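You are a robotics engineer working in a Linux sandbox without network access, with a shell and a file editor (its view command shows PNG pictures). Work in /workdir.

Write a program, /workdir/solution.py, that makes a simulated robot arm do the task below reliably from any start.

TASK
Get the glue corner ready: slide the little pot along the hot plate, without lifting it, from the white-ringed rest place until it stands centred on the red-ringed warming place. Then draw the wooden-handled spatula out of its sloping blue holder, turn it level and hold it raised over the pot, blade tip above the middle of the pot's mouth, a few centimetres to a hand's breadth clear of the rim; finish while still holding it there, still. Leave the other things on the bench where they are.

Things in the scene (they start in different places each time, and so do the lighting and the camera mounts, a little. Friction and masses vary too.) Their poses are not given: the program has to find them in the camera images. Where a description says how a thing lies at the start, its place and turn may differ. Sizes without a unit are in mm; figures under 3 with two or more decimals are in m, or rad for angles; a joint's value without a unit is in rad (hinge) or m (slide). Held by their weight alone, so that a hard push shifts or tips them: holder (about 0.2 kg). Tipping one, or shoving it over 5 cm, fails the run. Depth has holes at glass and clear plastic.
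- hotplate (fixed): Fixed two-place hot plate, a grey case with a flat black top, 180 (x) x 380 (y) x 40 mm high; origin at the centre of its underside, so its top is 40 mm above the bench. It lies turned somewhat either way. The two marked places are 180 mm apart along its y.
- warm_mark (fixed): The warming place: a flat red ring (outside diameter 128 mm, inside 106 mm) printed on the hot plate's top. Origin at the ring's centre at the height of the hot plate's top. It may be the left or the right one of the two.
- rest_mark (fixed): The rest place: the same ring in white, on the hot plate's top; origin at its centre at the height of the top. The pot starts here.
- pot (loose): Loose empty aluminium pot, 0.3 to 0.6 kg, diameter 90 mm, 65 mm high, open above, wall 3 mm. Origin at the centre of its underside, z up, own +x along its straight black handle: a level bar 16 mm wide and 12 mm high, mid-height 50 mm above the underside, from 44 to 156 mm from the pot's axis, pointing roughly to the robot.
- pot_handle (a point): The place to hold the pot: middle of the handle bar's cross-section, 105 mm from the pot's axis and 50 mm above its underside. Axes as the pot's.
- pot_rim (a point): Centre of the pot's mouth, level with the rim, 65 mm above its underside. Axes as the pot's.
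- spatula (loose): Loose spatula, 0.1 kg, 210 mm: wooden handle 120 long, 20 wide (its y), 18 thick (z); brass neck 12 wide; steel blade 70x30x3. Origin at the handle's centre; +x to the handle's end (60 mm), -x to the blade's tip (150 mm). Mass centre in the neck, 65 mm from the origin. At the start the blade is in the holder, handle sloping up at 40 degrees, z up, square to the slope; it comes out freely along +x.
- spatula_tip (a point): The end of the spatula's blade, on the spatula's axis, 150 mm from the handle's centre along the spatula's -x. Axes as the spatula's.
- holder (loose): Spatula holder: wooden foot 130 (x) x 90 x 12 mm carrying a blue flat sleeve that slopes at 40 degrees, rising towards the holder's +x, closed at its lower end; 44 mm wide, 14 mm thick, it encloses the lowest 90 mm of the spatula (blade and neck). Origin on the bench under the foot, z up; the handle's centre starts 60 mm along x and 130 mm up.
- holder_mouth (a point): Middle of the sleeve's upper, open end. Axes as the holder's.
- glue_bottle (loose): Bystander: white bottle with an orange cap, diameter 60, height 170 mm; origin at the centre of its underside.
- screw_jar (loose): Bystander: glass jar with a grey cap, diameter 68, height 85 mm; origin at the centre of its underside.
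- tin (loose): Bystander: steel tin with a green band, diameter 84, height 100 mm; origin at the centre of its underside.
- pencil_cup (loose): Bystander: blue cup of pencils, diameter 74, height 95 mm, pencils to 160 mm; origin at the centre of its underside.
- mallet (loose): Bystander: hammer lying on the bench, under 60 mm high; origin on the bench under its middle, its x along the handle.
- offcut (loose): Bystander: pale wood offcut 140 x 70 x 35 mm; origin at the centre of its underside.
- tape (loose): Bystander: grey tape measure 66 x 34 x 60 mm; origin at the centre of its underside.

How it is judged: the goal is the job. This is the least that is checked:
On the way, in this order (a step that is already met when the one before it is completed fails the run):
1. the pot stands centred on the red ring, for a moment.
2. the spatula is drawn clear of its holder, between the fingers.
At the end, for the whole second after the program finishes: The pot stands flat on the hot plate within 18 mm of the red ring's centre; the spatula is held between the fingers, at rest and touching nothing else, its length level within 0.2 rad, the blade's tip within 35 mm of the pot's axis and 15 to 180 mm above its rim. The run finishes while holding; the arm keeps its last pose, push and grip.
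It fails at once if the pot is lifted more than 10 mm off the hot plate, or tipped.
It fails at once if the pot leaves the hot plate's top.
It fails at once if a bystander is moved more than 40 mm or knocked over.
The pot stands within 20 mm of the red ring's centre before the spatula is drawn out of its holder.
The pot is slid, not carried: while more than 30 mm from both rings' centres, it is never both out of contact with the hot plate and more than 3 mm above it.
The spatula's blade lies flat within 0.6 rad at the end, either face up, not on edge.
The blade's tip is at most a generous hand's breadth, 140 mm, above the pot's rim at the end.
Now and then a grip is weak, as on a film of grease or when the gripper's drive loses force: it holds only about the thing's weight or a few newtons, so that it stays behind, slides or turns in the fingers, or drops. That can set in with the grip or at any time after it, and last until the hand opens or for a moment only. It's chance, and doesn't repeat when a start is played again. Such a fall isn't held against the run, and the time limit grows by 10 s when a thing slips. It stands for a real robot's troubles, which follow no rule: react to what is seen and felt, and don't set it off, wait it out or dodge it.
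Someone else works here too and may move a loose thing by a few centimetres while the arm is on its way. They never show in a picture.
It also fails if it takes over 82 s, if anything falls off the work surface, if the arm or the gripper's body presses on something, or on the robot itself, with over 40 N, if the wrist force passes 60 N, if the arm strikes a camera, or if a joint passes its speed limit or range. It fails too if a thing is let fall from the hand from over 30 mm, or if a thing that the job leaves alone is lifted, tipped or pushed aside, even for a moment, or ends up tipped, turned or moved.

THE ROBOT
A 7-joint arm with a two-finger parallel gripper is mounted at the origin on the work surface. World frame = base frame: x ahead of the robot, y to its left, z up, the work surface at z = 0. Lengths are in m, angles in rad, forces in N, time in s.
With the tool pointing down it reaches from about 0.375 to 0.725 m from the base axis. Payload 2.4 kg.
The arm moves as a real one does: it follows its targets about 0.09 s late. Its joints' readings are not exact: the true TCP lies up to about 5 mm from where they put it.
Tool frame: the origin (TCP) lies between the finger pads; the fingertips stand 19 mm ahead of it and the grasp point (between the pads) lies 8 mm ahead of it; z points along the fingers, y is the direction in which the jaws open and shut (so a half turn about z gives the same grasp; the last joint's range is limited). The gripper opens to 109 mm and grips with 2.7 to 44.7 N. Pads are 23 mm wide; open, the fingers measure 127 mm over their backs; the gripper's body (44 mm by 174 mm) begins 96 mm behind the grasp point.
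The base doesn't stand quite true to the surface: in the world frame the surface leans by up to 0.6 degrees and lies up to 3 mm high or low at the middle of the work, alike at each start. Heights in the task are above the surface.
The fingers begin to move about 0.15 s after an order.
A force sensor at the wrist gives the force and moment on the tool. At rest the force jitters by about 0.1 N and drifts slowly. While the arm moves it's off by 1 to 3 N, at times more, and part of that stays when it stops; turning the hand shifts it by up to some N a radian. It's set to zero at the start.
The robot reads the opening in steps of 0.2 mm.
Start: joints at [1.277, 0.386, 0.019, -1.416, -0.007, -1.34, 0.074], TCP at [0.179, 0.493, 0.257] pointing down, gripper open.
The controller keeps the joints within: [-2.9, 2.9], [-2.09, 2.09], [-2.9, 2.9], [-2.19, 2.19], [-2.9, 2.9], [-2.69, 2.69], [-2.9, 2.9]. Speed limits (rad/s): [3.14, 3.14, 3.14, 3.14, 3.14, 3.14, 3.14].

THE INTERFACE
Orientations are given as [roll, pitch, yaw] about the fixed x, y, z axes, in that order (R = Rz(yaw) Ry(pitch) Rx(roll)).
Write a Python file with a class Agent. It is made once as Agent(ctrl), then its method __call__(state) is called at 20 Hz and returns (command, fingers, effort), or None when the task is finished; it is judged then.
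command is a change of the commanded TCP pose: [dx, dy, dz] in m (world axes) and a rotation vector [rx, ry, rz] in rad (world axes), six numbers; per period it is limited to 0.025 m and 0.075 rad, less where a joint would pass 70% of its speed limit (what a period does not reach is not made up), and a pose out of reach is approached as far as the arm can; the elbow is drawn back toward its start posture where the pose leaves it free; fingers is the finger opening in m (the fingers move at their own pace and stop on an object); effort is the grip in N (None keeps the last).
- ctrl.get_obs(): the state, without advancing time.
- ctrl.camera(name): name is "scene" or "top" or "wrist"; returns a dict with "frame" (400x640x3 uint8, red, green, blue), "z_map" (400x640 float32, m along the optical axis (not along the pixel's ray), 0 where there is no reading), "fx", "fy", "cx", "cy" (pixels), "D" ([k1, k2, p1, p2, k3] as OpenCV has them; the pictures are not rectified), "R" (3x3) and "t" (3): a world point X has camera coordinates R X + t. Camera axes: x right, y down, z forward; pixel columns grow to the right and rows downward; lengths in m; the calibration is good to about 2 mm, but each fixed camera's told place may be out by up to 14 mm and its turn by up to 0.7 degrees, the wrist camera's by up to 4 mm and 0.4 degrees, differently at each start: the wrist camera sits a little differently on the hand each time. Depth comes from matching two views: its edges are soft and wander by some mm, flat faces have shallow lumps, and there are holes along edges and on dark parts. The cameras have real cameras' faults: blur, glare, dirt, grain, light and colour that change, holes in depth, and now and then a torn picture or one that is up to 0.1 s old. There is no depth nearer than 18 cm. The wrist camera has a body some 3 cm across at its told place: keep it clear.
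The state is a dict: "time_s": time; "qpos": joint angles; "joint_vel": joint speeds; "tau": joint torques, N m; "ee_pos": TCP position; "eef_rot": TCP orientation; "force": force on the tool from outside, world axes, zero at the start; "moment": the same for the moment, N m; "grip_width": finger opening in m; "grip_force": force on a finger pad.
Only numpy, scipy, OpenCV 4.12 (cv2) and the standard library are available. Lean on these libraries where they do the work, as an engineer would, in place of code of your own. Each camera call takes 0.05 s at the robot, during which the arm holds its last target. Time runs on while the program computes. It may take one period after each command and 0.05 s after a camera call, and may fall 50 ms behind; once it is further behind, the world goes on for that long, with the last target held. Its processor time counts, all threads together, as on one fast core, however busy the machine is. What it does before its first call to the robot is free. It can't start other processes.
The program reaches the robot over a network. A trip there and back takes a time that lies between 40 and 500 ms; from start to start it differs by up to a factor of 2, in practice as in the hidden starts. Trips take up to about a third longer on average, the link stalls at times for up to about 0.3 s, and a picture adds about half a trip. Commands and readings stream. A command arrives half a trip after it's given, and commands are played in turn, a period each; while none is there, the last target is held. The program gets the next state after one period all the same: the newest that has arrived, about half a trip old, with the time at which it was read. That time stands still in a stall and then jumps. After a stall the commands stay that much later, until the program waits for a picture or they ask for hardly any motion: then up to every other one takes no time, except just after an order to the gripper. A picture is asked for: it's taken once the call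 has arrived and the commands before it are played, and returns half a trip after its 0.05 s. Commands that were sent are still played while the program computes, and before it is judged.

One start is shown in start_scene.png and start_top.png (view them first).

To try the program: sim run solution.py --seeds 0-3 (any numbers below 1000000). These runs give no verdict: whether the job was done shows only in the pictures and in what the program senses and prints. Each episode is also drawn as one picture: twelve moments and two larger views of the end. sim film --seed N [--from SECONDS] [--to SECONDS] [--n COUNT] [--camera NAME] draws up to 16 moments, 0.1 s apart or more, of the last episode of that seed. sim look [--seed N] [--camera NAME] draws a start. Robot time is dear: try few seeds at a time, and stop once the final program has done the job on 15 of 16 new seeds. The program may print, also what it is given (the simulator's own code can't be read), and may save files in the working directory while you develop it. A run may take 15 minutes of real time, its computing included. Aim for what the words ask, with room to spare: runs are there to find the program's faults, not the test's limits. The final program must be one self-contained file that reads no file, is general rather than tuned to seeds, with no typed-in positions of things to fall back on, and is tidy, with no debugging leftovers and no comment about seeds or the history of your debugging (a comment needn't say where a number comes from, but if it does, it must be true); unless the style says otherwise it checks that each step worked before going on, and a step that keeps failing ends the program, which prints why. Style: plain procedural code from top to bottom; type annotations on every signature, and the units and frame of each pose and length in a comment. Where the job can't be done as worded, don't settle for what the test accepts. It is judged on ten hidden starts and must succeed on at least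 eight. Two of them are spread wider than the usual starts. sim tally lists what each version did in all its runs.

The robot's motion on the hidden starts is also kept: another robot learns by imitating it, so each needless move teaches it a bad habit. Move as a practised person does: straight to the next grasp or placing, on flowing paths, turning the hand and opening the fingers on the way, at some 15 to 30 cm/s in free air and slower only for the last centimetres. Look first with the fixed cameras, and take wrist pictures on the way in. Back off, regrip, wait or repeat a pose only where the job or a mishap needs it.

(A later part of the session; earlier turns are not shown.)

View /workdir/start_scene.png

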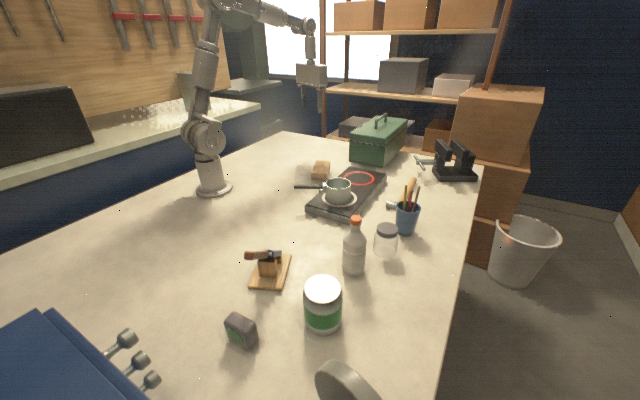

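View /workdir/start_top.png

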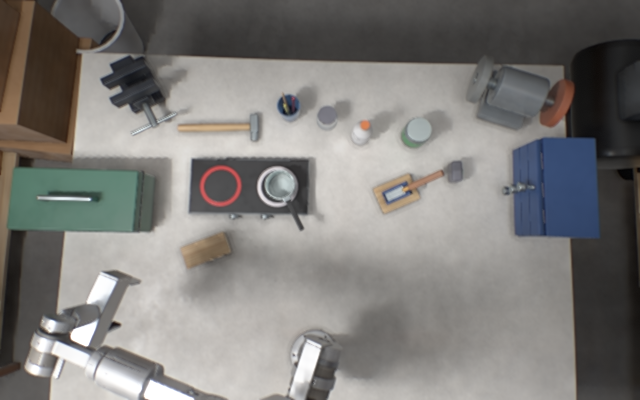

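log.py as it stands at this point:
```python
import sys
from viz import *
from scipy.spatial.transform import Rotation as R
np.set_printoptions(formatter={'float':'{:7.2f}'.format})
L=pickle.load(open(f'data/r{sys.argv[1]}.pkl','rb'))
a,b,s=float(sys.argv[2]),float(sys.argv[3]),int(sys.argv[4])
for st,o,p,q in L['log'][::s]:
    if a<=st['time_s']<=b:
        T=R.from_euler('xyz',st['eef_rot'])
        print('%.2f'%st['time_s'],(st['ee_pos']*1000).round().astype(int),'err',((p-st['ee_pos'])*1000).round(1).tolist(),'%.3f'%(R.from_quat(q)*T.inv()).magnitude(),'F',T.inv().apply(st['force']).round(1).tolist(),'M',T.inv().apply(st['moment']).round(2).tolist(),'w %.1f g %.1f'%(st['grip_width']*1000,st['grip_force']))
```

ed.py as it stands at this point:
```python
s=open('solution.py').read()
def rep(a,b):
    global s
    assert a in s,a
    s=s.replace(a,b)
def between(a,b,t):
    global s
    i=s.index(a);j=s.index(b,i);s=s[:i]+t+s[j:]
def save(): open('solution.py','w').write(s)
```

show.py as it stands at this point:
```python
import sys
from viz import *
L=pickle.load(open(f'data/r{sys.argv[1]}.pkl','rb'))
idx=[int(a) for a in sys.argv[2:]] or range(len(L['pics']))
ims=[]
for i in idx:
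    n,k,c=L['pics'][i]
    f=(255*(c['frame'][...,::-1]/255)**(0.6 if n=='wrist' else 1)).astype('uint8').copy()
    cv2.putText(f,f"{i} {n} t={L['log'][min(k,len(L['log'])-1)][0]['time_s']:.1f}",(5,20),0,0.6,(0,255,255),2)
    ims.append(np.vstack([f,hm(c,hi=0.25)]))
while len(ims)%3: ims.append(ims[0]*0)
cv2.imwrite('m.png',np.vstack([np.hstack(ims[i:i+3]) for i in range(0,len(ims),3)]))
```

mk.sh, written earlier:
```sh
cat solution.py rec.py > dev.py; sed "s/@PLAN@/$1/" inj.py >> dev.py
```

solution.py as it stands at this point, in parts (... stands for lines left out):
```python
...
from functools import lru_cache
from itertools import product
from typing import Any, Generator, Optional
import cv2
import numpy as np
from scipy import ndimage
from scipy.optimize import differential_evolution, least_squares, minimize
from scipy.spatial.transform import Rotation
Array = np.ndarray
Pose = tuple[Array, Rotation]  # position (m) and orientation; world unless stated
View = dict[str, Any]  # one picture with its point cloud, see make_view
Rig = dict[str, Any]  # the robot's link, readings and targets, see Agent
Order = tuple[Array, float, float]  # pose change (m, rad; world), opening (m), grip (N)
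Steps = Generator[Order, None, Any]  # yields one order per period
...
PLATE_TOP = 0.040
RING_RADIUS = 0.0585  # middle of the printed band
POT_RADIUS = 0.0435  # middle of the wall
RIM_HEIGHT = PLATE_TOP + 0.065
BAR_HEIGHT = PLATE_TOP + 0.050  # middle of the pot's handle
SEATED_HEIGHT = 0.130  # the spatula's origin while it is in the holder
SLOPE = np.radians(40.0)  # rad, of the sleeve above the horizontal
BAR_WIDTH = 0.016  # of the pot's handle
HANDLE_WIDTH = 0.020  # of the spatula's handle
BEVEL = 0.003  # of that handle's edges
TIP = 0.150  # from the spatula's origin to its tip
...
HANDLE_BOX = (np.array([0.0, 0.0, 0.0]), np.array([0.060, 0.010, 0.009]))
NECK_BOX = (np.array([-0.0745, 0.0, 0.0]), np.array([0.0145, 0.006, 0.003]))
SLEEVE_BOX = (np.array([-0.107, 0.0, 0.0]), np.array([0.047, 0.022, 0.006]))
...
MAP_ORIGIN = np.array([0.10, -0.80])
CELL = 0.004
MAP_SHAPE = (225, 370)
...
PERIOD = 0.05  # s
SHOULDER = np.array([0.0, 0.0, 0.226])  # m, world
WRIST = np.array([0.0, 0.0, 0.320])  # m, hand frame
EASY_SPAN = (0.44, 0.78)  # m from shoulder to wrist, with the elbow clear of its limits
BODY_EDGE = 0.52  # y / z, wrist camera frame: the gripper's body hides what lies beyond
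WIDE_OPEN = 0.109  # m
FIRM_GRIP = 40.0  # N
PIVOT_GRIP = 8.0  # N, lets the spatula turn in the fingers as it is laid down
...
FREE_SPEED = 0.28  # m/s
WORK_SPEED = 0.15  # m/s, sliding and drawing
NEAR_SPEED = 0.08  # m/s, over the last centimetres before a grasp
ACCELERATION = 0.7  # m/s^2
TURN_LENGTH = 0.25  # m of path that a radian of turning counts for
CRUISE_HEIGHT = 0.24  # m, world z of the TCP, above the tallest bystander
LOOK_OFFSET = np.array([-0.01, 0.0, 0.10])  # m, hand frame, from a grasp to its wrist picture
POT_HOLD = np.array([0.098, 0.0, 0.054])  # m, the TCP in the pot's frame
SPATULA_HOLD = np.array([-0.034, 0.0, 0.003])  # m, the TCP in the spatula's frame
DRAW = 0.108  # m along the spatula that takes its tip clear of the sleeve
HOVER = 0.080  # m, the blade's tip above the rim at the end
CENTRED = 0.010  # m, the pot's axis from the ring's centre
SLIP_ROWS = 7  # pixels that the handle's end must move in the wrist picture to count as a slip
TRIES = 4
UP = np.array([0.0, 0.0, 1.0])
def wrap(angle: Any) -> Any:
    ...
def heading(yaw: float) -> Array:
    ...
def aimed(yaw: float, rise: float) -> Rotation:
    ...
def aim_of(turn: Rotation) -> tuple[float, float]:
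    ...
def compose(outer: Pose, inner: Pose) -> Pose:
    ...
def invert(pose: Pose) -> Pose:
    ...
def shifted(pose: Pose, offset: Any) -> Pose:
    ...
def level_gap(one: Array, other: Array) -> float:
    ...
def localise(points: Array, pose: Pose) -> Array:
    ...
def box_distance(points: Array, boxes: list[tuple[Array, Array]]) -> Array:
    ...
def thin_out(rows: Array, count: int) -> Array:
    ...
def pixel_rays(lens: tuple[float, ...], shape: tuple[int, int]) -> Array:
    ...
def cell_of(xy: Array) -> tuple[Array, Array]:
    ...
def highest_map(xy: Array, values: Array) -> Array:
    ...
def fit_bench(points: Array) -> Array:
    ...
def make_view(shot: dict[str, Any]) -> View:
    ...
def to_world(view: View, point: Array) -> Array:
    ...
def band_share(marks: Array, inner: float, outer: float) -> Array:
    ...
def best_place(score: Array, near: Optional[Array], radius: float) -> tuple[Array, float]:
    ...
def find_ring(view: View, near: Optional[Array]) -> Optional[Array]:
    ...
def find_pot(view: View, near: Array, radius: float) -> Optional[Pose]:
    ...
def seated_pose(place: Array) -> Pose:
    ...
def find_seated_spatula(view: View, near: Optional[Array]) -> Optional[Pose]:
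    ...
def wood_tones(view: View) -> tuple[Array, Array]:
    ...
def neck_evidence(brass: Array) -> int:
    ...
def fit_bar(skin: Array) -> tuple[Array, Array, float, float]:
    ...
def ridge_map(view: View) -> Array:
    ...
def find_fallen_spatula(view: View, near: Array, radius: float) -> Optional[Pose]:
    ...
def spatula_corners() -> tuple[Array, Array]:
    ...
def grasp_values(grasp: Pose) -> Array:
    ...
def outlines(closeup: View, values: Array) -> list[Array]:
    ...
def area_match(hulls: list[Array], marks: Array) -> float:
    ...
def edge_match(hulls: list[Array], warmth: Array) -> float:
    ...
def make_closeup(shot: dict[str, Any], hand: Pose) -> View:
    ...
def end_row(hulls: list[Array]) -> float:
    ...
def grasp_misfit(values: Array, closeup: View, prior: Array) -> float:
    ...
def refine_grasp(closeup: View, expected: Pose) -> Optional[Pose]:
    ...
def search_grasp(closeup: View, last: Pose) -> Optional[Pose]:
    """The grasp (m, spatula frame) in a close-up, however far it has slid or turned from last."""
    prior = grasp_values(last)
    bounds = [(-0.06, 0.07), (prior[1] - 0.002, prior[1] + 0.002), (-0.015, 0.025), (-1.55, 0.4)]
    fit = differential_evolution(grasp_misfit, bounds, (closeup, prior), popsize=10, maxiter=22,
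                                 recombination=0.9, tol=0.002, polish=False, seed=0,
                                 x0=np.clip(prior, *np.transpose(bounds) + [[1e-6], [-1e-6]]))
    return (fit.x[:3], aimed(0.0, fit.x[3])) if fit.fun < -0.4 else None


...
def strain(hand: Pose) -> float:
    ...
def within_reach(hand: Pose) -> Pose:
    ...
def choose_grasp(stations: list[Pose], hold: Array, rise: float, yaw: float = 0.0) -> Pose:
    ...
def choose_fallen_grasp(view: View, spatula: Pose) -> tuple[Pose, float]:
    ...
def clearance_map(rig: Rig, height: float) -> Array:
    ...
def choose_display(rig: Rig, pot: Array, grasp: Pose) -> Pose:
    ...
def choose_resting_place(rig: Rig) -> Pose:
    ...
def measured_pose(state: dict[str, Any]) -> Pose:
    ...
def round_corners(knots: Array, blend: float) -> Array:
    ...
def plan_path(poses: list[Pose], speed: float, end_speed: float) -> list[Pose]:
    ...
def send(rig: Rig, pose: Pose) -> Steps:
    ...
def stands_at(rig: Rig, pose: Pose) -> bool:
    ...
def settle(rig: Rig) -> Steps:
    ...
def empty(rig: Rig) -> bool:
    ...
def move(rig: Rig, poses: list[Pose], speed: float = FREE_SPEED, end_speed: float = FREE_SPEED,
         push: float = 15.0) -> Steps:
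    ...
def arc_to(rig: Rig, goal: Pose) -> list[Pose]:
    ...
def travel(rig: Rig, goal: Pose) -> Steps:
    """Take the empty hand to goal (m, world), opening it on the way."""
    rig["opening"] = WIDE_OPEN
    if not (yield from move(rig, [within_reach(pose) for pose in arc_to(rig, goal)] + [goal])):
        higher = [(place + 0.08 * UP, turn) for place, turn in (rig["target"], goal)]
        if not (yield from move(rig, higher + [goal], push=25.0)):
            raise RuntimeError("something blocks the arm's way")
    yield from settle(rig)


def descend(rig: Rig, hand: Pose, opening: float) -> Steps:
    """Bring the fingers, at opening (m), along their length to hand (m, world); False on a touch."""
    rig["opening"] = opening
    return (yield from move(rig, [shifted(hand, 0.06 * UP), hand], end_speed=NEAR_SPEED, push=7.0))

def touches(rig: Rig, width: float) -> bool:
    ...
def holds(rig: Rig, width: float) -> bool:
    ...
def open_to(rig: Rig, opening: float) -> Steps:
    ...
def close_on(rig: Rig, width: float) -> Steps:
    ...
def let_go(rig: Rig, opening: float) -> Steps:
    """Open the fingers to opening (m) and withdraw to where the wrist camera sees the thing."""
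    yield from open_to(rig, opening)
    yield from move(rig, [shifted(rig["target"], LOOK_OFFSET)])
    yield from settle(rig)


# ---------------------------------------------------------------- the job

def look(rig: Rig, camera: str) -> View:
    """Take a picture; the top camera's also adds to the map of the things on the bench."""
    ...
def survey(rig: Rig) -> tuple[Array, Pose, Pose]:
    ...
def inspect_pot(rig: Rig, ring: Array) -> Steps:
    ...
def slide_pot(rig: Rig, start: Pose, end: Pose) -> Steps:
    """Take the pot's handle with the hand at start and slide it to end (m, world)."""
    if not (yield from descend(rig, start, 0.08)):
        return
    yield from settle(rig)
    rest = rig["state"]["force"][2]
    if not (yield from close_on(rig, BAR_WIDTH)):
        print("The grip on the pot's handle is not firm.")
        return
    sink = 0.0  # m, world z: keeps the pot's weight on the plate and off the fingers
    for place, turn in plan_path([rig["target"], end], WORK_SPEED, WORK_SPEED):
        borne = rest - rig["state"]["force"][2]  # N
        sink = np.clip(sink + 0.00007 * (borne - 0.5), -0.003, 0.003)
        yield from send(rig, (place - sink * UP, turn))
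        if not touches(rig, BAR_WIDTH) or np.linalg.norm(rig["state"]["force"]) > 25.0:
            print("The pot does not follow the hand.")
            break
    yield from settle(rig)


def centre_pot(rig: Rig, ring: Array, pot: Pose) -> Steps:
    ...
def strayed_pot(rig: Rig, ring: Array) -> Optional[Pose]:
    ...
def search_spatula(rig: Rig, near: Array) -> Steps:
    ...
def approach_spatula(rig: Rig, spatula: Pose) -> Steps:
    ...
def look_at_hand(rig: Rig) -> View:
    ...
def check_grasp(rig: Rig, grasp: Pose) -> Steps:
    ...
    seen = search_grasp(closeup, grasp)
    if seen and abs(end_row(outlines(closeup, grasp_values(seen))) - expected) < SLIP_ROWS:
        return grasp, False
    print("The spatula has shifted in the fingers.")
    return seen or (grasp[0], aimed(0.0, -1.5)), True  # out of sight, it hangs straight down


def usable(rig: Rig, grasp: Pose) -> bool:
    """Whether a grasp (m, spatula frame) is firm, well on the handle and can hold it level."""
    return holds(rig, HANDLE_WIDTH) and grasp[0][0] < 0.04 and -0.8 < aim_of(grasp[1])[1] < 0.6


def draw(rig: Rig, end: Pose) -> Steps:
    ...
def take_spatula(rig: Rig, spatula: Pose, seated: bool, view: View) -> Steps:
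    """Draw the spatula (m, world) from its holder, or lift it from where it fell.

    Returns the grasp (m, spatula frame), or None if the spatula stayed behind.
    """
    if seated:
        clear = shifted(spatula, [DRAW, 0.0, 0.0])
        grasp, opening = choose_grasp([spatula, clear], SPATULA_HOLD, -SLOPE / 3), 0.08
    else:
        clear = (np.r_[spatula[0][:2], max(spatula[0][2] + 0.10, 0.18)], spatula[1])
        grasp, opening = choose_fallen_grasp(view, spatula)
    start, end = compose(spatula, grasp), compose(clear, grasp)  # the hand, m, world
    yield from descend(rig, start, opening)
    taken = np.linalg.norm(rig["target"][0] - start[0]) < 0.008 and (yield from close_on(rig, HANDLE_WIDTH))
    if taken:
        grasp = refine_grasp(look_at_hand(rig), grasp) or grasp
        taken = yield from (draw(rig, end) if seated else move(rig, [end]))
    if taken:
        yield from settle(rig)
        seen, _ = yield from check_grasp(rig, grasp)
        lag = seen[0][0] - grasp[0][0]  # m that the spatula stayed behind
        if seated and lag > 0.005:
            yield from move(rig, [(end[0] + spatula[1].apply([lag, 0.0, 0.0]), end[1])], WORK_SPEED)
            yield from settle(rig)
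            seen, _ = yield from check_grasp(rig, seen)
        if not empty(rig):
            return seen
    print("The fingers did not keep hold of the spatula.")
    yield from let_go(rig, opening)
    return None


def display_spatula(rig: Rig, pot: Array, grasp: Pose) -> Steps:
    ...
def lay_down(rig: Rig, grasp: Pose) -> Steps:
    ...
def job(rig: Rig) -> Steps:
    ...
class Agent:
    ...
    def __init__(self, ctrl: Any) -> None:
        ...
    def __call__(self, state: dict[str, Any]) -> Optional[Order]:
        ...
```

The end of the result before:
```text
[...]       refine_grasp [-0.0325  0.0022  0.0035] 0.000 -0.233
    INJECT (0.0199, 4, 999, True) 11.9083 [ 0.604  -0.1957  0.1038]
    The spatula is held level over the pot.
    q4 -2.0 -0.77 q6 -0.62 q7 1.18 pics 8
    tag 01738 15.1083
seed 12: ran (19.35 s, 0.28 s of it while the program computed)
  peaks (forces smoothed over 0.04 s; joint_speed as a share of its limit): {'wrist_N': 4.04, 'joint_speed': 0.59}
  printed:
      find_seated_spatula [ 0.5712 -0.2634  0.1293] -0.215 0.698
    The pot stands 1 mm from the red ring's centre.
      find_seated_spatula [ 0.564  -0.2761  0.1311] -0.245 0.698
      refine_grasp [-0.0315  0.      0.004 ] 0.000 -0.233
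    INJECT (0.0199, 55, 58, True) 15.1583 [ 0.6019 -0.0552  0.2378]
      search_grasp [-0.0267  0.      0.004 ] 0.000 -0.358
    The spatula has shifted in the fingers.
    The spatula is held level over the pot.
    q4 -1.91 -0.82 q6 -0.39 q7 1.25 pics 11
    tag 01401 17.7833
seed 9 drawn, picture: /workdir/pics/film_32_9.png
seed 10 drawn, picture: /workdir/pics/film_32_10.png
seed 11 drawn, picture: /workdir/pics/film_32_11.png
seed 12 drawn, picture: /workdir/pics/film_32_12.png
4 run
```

```bash
cd /workdir; python3 log.py 01907 12.3 14.6 2 | cut -c1-170; python3 - <<'E'
from ed import *
rep('''    if not (yield from descend(rig, start, 0.08)):
        return
''','''    if not (yield from descend(rig, start, WIDE_OPEN)):
        print("The fingers met something on the way to the pot's handle.")
        return
    rig["opening"] = 0.04  # m
''')
rep("-SLOPE / 3), 0.08","-SLOPE / 3), 0.09")
between('''    taken = np.linalg.norm''','''        taken = yield from (draw''','''    yield from settle(rig)
    closeup = look_at_hand(rig)
    seen = refine_grasp(closeup, grasp)
    taken = (np.linalg.norm(rig["target"][0] - start[0]) < 0.008 and between_jaws(closeup, grasp, seen)
             and (yield from close_on(rig, HANDLE_WIDTH)))
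    if taken:
        grasp = seen or grasp
''')
rep('''def usable(''','''def between_jaws(closeup: View, planned: Pose, seen: Optional[Pose]) -> bool:
    """Whether the handle still lies where the planned grasp (m, spatula frame) needs it."""
    if seen:
        return bool(np.all(np.abs(seen[0] - planned[0])[:2] < [0.014, 0.010]))
    return (abs(closeup["end_row"] - end_row(outlines(closeup, grasp_values(planned)))) < 3 * SLIP_ROWS
            and area_match(outlines(closeup, grasp_values(planned)), closeup["marks"]) > 0.1)


def usable(''')
rep("The fingers did not keep hold of the spatula.","The fingers did not get or keep hold of the spatula.")
rep("(prior[1] - 0.002, prior[1] + 0.002)","(prior[1] - 0.004, prior[1] + 0.004)")
save()
E
python3 - <<'E'
from solution import *
import pickle,glob
for f in sorted(glob.glob('keep/r*')):
  L=pickle.load(open(f,'rb'));a=make_view(L['pics'][0][2]);b=make_view(L['pics'][1][2])
  ra=find_ring(a,None);rb=find_ring(b,ra)
  print(f,(((find_pot(a,ra,.28)[0]-ra)-(find_pot(b,rb,.28)[0]-rb))*1000).round())
E
sh mk.sh "{'02343':(0.0201,45,47,True),'01907':(0.026,76,86,False),'01738':(0.022,12,16,True),'01401':(0.0200,55,62,True)}"; sim run dev.py --seeds 9-12
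```

```text
12.31 [ 498 -328  105] err [0.2, -0.7, 1.0] 3.139 F [-0.5, 0.4, 1.2] M [-0.02, -0.39, -0.0] w 19.9 g 10.4
12.41 [ 498 -328  105] err [-0.4, -0.4, 0.2] 3.139 F [0.9, 0.4, 0.6] M [-0.04, -0.24, -0.03] w 19.9 g 8.1
12.51 [ 498 -328  105] err [-0.6, -0.3, -0.0] 3.139 F [-0.0, 0.8, 0.5] M [-0.07, -0.38, -0.04] w 19.9 g 8.0
12.61 [ 499 -329  105] err [-1.0, -0.1, -0.4] 3.139 F [-0.4, 0.1, 0.7] M [-0.07, -0.42, -0.01] w 19.9 g 8.0
12.70 [ 499 -329  105] err [-1.1, -0.0, -0.5] 3.139 F [-0.3, 0.3, 0.4] M [-0.08, -0.42, -0.01] w 19.9 g 8.0
12.81 [ 499 -329  106] err [-1.7, -0.0, -0.4] 3.139 F [0.5, -0.2, -0.0] M [0.0, -0.32, -0.01] w 30.1 g 0.0
12.91 [ 499 -329  105] err [-3.3, 0.8, 3.0] 3.139 F [0.7, -0.1, 0.0] M [0.01, -0.31, -0.02] w 44.3 g 0.0
12.96 [ 499 -328  105] err [-8.0, 3.2, 11.6] 3.139 F [0.5, -0.2, -0.0] M [-0.0, -0.31, -0.01] w 51.6 g 0.0
13.11 [ 497 -328  109] err [-14.9, 6.7, 23.3] 3.139 F [0.1, -0.2, -0.4] M [-0.01, -0.3, 0.01] w 73.5 g 0.0
13.20 [ 496 -327  109] err [-25.0, 11.7, 42.1] 3.140 F [-0.2, -0.1, 0.3] M [0.01, -0.32, -0.01] w 79.1 g 0.0
13.30 [ 491 -325  117] err [-30.2, 14.8, 52.7] 3.139 F [0.5, -0.0, 0.7] M [0.01, -0.29, 0.01] w 79.9 g 0.0
13.41 [ 482 -321  133] err [-28.3, 14.1, 48.9] 3.139 F [0.4, 0.0, 0.1] M [0.01, -0.3, -0.0] w 79.9 g 0.0
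13.50 [ 473 -316  151] err [-22.2, 11.1, 37.4] 3.139 F [0.0, -0.5, -0.5] M [-0.0, -0.3, 0.03] w 79.9 g 0.0
13.60 [ 463 -311  169] err [-13.3, 6.7, 20.6] 3.139 F [0.7, 0.4, -0.4] M [-0.01, -0.31, 0.01] w 79.9 g 0.0
13.70 [ 456 -308  182] err [-6.2, 3.1, 7.7] 3.139 F [-0.3, -0.5, -0.4] M [0.0, -0.29, 0.01] w 79.9 g 0.0
13.80 [ 452 -305  188] err [-2.4, 1.0, 1.3] 3.139 F [0.2, 0.2, -0.1] M [0.01, -0.31, 0.0] w 79.9 g 0.0
13.91 [ 450 -305  190] err [-0.9, 0.3, -0.4] 3.138 F [0.7, -0.5, -0.2] M [-0.01, -0.31, -0.01] w 79.9 g 0.0
14.01 [ 450 -304  190] err [-0.9, -0.2, -0.3] 3.139 F [0.0, -0.2, 0.1] M [-0.0, -0.31, 0.0] w 79.9 g 0.0
14.47 [ 450 -304  190] err [0.1, -0.8, -1.3] 3.139 F [-0.0, -0.3, 0.1] M [-0.0, -0.3, 0.02] w 108.6 g 0.0
14.56 [ 451 -304  190] err [4.1, -2.4, -6.6] 3.137 F [-0.4, -0.4, -0.1] M [-0.0, -0.32, 0.0] w 108.8 g 0.0
keep/r00018.pkl [-0. -1. -2.]
keep/r00272.pkl [ 2. -1. -1.]
keep/r00930.pkl [-6. -4.  0.]
keep/r01401.pkl [ 1.  2. -2.]
keep/r01427.pkl [2. 2. 1.]
keep/r01738.pkl [-2. -1.  2.]
keep/r01907.pkl [ 1.  3. -1.]
keep/r02343.pkl [ 0. -2.  0.]
keep/r02431.pkl [-2.  3.  1.]
keep/r03159.pkl [ 2. -1. -1.]
keep/r03607.pkl [ 1. -0.  0.]
keep/r03745.pkl [ 2. -2. -2.]
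keep/r04498.pkl [-2.  3.  2.]
keep/r05892.pkl [-2.  6. -0.]
seed 9: ran (16.54 s, 0.1 s of it while the program computed)
  peaks (forces smoothed over 0.04 s; joint_speed as a share of its limit): {'wrist_N': 3.12, 'joint_speed': 0.57}
  printed:
      find_seated_spatula [ 0.5992 -0.2699  0.1347] -0.644 0.698
    The pot stands 5 mm from the red ring's centre.
      find_seated_spatula [ 0.5813 -0.2693  0.1287] -0.615 0.698
      refine_grasp [-0.0308  0.0009  0.0066] 0.000 -0.233
    INJECT (0.0201, 45, 47, True) 14.0 [ 0.6105 -0.2295  0.2324]
    The spatula is held level over the pot.
    q4 -1.83 -0.72 q6 -0.35 q7 1.16 pics 8
    tag 02343 14.9417
seed 10: ran (34.27 s, 0.28 s of it while the program computed)
  peaks (forces smoothed over 0.04 s; joint_speed as a share of its limit): {'wrist_N': 25.14, 'joint_speed': 0.61}
  printed:
      find_seated_spatula [ 0.5257 -0.3355  0.127 ] -0.426 0.698
    The pot stands 1 mm from the red ring's centre.
      find_seated_spatula [ 0.5225 -0.3416  0.1242] -0.475 0.698
      refine_grasp [-0.0321  0.0018  0.0036] 0.000 -0.233
    INJECT (0.026, 76, 86, False) 16.5917 [0.6018 0.1602 0.2277]
      search_grasp [0.0481 0.0007 0.007 ] 0.000 -1.134
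    The spatula has shifted in the fingers.
    The spatula was lost.
      find_seated_spatula None
      find_fallen_spatula [0.6597 0.1838 0.0075] -2.155 0.074
      find_seated_spatula None
      find_fallen_spatula [0.6653 0.1808 0.0093] -2.168 0.067
      refine_grasp None
    The fingers did not get or keep hold of the spatula.
      find_seated_spatula None
      find_fallen_spatula [0.6674 0.1856 0.0091] -2.047 0.066
      refine_grasp None
    The fingers did not get or keep hold of the spatula.
      find_seated_spatula None
      find_fallen_spatula [0.6609 0.1939 0.0085] -2.045 0.071
      refine_grasp None
    The fingers did not get or keep hold of the spatula.
    Stopped: the spatula could not be held over the pot.
    q4 -1.89 -0.52 q6 -0.34 q7 2.48 pics 19
    tag 01907 32.6667
seed 11: ran (25.73 s, 0.12 s of it while the program computed)
  peaks (forces smoothed over 0.04 s; joint_speed as a share of its limit): {'wrist_N': 2.82, 'joint_speed': 0.45}
  printed:
      find_seated_spatula [ 0.6206 -0.1815  0.1348] 0.396 0.698
    The pot stands 4 mm from the red ring's centre.
      find_seated_spatula [ 0.6298 -0.1867  0.124 ] 0.326 0.698
      refine_grasp [-0.0317  0.0001  0.0044] 0.000 -0.233
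    INJECT (0.022, 12, 16, True) 12.4583 [ 0.6319 -0.1851  0.1312]
    The fingers did not get or keep hold of the spatula.
      find_seated_spatula None
      find_fallen_spatula [ 0.6896 -0.1657  0.1415] 0.324 0.469
      find_seated_spatula [ 0.6424 -0.1802  0.1238] 0.373 0.698
      refine_grasp [-0.0772  0.0065  0.017 ] 0.000 -0.233
    The fingers did not get or keep hold of the spatula.
      find_seated_spatula None
      find_fallen_spatula [ 0.6909 -0.1661  0.1422] 0.343 0.466
      find_seated_spatula None
      find_fallen_spatula [ 0.6907 -0.1664  0.1421] 0.341 0.469
      refine_grasp [-0.032  -0.0006  0.0149] 0.000 -0.234
    The spatula is held level over the pot.
    q4 -2.0 -0.79 q6 -0.61 q7 1.18 pics 16
    tag 01738 24.175
seed 12: ran (25.71 s, 0.1 s of it while the program computed)
  peaks (forces smoothed over 0.04 s; joint_speed as a share of its limit): {'wrist_N': 4.11, 'joint_speed': 0.59}
  printed:
      find_seated_spatula [ 0.5712 -0.2634  0.1293] -0.215 0.698
    The pot stands 1 mm from the red ring's centre.
      find_seated_spatula [ 0.5644 -0.2758  0.1311] -0.246 0.698
      refine_grasp [-0.0309  0.0013  0.003 ] 0.000 -0.233
    INJECT (0.02, 55, 62, True) 15.425 [ 0.6022 -0.0525  0.2378]
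    The spatula was lost.
      find_seated_spatula None
      find_fallen_spatula [0.7058 0.0379 0.0145] -1.260 0.079
      find_seated_spatula None
      find_fallen_spatula [0.7071 0.0368 0.0151] -1.256 0.075
      refine_grasp [-0.0332  0.0033  0.0131] 0.000 -0.037
    The spatula is held level over the pot.
    q4 -1.91 -0.82 q6 -0.39 q7 1.56 pics 13
    tag 01401 24.1333
seed 9 drawn, picture: /workdir/pics/film_36_9.png
seed 10 drawn, picture: /workdir/pics/film_36_10.png
seed 11 drawn, picture: /workdir/pics/film_36_11.png
seed 12 drawn, picture: /workdir/pics/film_36_12.png
4 run
```

```bash
cd /workdir; cp data/r01907.pkl keep/j01907.pkl; cp data/r01738.pkl keep/j01738.pkl; python3 show.py 01738 6 8 9; cp m.png m2.png; python3 show.py 01907 8 9 10 11 12 13; python3 log.py 01907 16.4 28 3 | cut -c1-150; sim film --seed 10 --from 16.3 --to 27 --n 16
```

View /workdir/m.png

View /workdir/m2.png

```text
16.54 [601 147 231] err [-0.3, 49.9, -20.3] 3.134 F [0.1, -0.2, -0.2] M [-0.02, 0.25, -0.02] w 19.7 g 39.7
16.70 [604 188 216] err [-2.5, 29.3, -25.0] 3.139 F [-0.8, -0.9, -0.1] M [0.07, 0.24, 0.01] w 20.1 g 2.7
16.85 [604 217 197] err [-2.2, 10.4, -14.7] 3.140 F [-1.2, -0.3, -0.4] M [0.03, 0.11, 0.0] w 23.0 g 0.0
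17.00 [604 227 184] err [-1.7, 1.1, -3.7] 3.142 F [0.1, -0.5, 1.0] M [0.01, 0.14, -0.01] w 25.9 g 0.0
17.15 [604 228 182] err [-1.7, -0.2, -0.8] 3.140 F [-0.2, 0.1, -0.2] M [-0.01, 0.14, -0.0] w 25.9 g 0.0
17.71 [604 227 180] err [-2.0, 0.9, 1.5] 3.140 F [0.3, -0.2, 0.0] M [-0.01, 0.14, -0.0] w 0.5 g 0.0
17.86 [603 227 180] err [-5.6, -1.1, 10.9] 3.135 F [-0.1, -0.7, 0.7] M [0.02, 0.16, 0.01] w 0.7 g 0.0
18.01 [599 225 188] err [-11.2, -3.3, 23.8] 3.124 F [0.4, -0.4, -0.0] M [0.01, 0.16, 0.01] w 17.6 g 0.0
18.15 [591 224 205] err [-16.5, -7.1, 35.5] 3.117 F [1.1, -0.7, 0.7] M [0.0, 0.15, -0.0] w 38.2 g 0.0
18.30 [579 219 232] err [-17.3, -8.3, 37.5] 3.124 F [0.0, 0.4, 0.4] M [0.0, 0.09, -0.0] w 60.2 g 0.0
18.45 [566 214 261] err [-13.2, -7.4, 28.3] 3.134 F [-1.1, 0.9, -0.6] M [-0.01, 0.04, -0.0] w 82.3 g 0.0
18.61 [553 212 286] err [-4.4, -7.2, 12.8] 3.140 F [-1.2, -1.2, 0.1] M [0.08, -0.08, -0.02] w 104.7 g 0.0
18.76 [547 209 298] err [0.6, -4.1, 2.1] 3.140 F [-0.5, -0.5, 0.5] M [0.01, -0.01, 0.0] w 108.6 g 0.0
18.91 [547 208 300] err [0.8, -2.8, -0.0] 3.140 F [-0.6, -0.2, 0.0] M [-0.0, 0.0, 0.02] w 108.8 g 0.0
19.18 [549 203 300] err [1.0, 1.8, -2.6] 3.138 F [-0.7, -0.1, -0.0] M [-0.0, -0.02, 0.01] w 108.8 g 0.0
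19.32 [550 204 299] err [6.4, 1.0, -9.4] 3.138 F [-0.6, -0.1, -0.6] M [-0.03, -0.03, 0.01] w 108.8 g 0.0
19.48 [554 206 293] err [11.5, -2.2, -14.8] 3.136 F [0.1, -0.1, -1.8] M [-0.01, -0.04, -0.03] w 108.8 g 0.0
19.62 [563 206 282] err [13.4, -2.8, -16.7] 3.131 F [-0.6, 0.3, -0.2] M [0.0, 0.02, 0.0] w 108.8 g 0.0
19.77 [574 207 269] err [12.8, -3.6, -15.2] 3.129 F [-0.5, -0.7, -0.0] M [-0.0, 0.03, 0.02] w 108.8 g 0.0
19.92 [584 206 258] err [13.5, -3.7, -12.8] 3.124 F [0.6, 0.4, -0.2] M [-0.01, 0.04, 0.0] w 108.8 g 0.0
20.07 [596 205 247] err [12.7, -3.0, -7.3] 3.120 F [0.2, -0.3, 1.3] M [-0.01, 0.06, 0.0] w 108.8 g 0.0
20.23 [607 203 242] err [12.2, -1.6, -9.8] 3.116 F [-0.4, 0.6, 0.4] M [-0.02, 0.08, 0.0] w 108.8 g 0.0
20.38 [617 203 235] err [12.1, -1.8, -22.5] 3.112 F [0.5, -0.4, 0.8] M [0.0, 0.09, 0.01] w 108.8 g 0.0
20.52 [629 203 220] err [11.6, -1.9, -31.8] 3.108 F [0.5, -0.2, -0.8] M [0.0, 0.1, -0.01] w 108.8 g 0.0
20.68 [639 202 196] err [11.6, -2.0, -36.4] 3.103 F [-0.2, -1.1, 0.4] M [-0.01, 0.11, 0.01] w 108.8 g 0.0
20.82 [650 201 170] err [11.0, -0.6, -37.4] 3.100 F [1.0, -0.6, 0.5] M [-0.0, 0.14, -0.01] w 108.8 g 0.0
20.98 [661 200 141] err [6.9, -0.1, -25.9] 3.110 F [0.2, -1.8, 0.0] M [-0.0, 0.16, 0.02] w 108.8 g 0.0
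21.12 [667 200 121] err [2.6, 0.1, -13.5] 3.125 F [-0.3, 0.1, -0.0] M [0.0, 0.16, 0.01] w 108.8 g 0.0
21.27 [671 199 111] err [-0.9, 0.4, -3.8] 3.138 F [0.4, -0.2, 0.0] M [0.0, 0.17, 0.0] w 108.8 g 0.0
21.66 [671 200 107] err [-1.3, -1.8, -0.9] 3.138 F [0.1, -0.3, -0.3] M [-0.03, 0.16, 0.01] w 108.8 g 0.0
21.82 [671 199 106] err [-4.7, -9.9, -8.0] 3.137 F [0.2, -0.3, 0.4] M [-0.02, 0.15, -0.01] w 108.6 g 0.0
21.96 [669 192 102] err [-4.8, -9.1, -11.1] 3.141 F [-0.1, 0.7, -7.0] M [0.26, -0.17, -0.23] w 92.9 g 3.9
22.11 [674 184 101] err [-5.7, 8.6, 1.3] 3.120 F [-5.8, -2.5, -15.9] M [1.11, -0.9, -0.21] w 71.3 g 8.3
22.27 [672 188 103] err [-3.0, 4.6, -1.4] 3.136 F [-0.9, -2.1, -1.7] M [0.09, 0.07, 0.01] w 47.9 g 0.0
22.53 [668 195 102] err [0.6, -2.9, -0.1] 3.137 F [-0.6, 0.3, -4.3] M [-0.08, 0.07, 0.02] w 40.0 g 2.1
22.68 [669 195 102] err [0.0, -2.6, 0.1] 3.136 F [-0.6, 1.7, -9.5] M [-0.2, 0.03, -0.0] w 40.0 g 4.9
22.83 [670 195 102] err [-0.8, -2.4, 0.1] 3.137 F [-0.4, 1.7, -9.0] M [-0.16, 0.08, -0.0] w 40.0 g 4.6
22.98 [670 195 102] err [-1.5, -2.3, 0.1] 3.138 F [-0.5, 1.7, -8.2] M [-0.16, 0.1, 0.0] w 40.0 g 4.1
23.13 [670 195 102] err [-1.5, -2.3, 0.1] 3.138 F [-0.3, 1.8, -8.4] M [-0.17, 0.1, 0.02] w 40.0 g 4.1
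23.27 [670 195 102] err [-1.5, -2.3, 0.1] 3.138 F [-0.4, 1.8, -8.4] M [-0.15, 0.11, 0.0] w 40.0 g 4.1
23.43 [670 195 102] err [-1.6, -2.4, 1.7] 3.138 F [-0.3, 1.7, -8.0] M [-0.16, 0.1, -0.0] w 40.0 g 4.1
23.57 [670 195 102] err [-2.2, -3.4, 14.4] 3.138 F [-0.7, 0.2, -3.4] M [-0.03, 0.03, -0.0] w 40.0 g 1.6
23.73 [667 193 109] err [-0.1, -3.5, 36.5] 3.132 F [-0.0, 0.3, 1.6] M [-0.02, 0.17, -0.0] w 40.0 g 0.0
23.88 [666 189 137] err [-1.6, -2.5, 40.8] 3.135 F [0.2, -1.5, 0.8] M [-0.02, 0.13, 0.02] w 40.0 g 0.0
24.03 [666 184 171] err [-2.3, 0.9, 25.8] 3.138 F [-0.0, -1.5, -0.6] M [0.01, 0.12, 0.0] w 40.0 g 0.0
24.18 [665 183 193] err [-1.6, 2.0, 8.5] 3.138 F [-0.3, -0.4, 0.1] M [0.0, 0.14, 0.01] w 40.0 g 0.0
24.33 [665 183 201] err [-1.0, 1.3, 1.3] 3.138 F [0.3, -0.7, -0.4] M [-0.01, 0.12, 0.0] w 40.0 g 0.0
24.48 [664 185 201] err [-0.2, 0.8, -3.6] 3.138 F [0.2, -0.2, -0.1] M [-0.02, 0.12, 0.01] w 40.0 g 0.0
24.63 [666 186 200] err [0.6, 1.8, -20.4] 3.141 F [-0.6, -0.3, -0.4] M [-0.02, 0.12, -0.0] w 44.1 g 0.0
24.78 [668 187 188] err [2.6, 4.1, -40.2] 3.139 F [-0.4, -0.5, -1.2] M [-0.01, 0.13, -0.0] w 64.4 g 0.0
24.93 [672 191 159] err [2.4, 3.7, -38.0] 3.140 F [-0.4, -0.9, -0.3] M [-0.03, 0.15, 0.03] w 86.3 g 0.0
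25.08 [675 194 130] err [0.6, 1.7, -19.7] 3.141 F [0.2, -0.5, 1.0] M [-0.02, 0.16, 0.01] w 106.0 g 0.0
25.23 [677 196 115] err [-1.1, 0.2, -5.8] 3.142 F [0.2, -0.2, 0.4] M [-0.01, 0.16, 0.01] w 108.8 g 0.0
25.62 [677 197 110] err [-1.4, -1.1, -1.4] 3.140 F [-0.2, -0.7, 0.1] M [-0.02, 0.16, 0.02] w 108.8 g 0.0
25.77 [676 196 109] err [-3.5, -5.2, -4.6] 3.140 F [-0.0, -0.2, -0.3] M [-0.02, 0.13, 0.01] w 108.6 g 0.0
25.93 [673 191 105] err [-7.8, -11.6, -11.4] 3.139 F [0.6, -0.7, -0.5] M [-0.02, 0.12, -0.0] w 91.9 g 0.0
26.07 [674 181 101] err [-4.8, 0.9, -4.1] 3.124 F [-5.0, -2.2, -19.2] M [1.13, -0.61, -0.16] w 69.9 g 9.4
26.23 [677 178 101] err [-3.2, 7.4, 0.4] 3.123 F [-0.1, -0.5, -10.1] M [0.75, -0.05, -0.02] w 47.9 g 5.4
26.27 [676 180 101] err [-2.5, 5.5, 0.2] 3.132 F [0.9, -1.4, -0.5] M [0.09, 0.08, 0.01] w 43.4 g 0.0
26.77 [674 185 101] err [-0.7, 0.4, 0.2] 3.139 F [0.8, -0.8, -1.7] M [0.11, 0.22, 0.03] w 40.0 g 0.7
26.92 [674 186 101] err [-0.6, -0.2, 0.2] 3.139 F [1.2, -0.7, -1.7] M [0.11, 0.22, 0.02] w 40.0 g 0.9
27.07 [674 186 101] err [-0.7, -0.7, 0.2] 3.139 F [1.1, -0.3, -1.8] M [0.11, 0.21, 0.02] w 40.0 g 1.0
27.22 [674 186 101] err [-0.8, -0.7, 0.3] 3.139 F [1.4, -0.2, -3.0] M [0.02, 0.26, 0.03] w 40.0 g 1.5
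27.37 [674 186 101] err [-0.9, -0.8, 0.3] 3.138 F [1.1, 0.4, -4.2] M [-0.01, 0.27, 0.03] w 40.0 g 2.1
27.51 [674 187 101] err [-1.1, -0.8, 0.3] 3.138 F [0.8, -0.0, -5.0] M [-0.02, 0.27, 0.04] w 40.0 g 2.5
27.67 [675 187 101] err [-1.3, -0.9, 0.7] 3.138 F [1.0, -0.1, -3.1] M [0.05, 0.23, 0.02] w 40.0 g 1.6
27.82 [675 187 101] err [-1.0, -0.6, 8.6] 3.138 F [0.4, -1.0, -1.1] M [0.09, 0.13, 0.02] w 40.0 g 0.5
27.97 [672 187 105] err [1.9, 0.3, 28.3] 3.133 F [0.3, -0.4, 1.1] M [-0.02, 0.04, 0.03] w 40.0 g 0.0
picture: /workdir/pics/part_1_10.png
```

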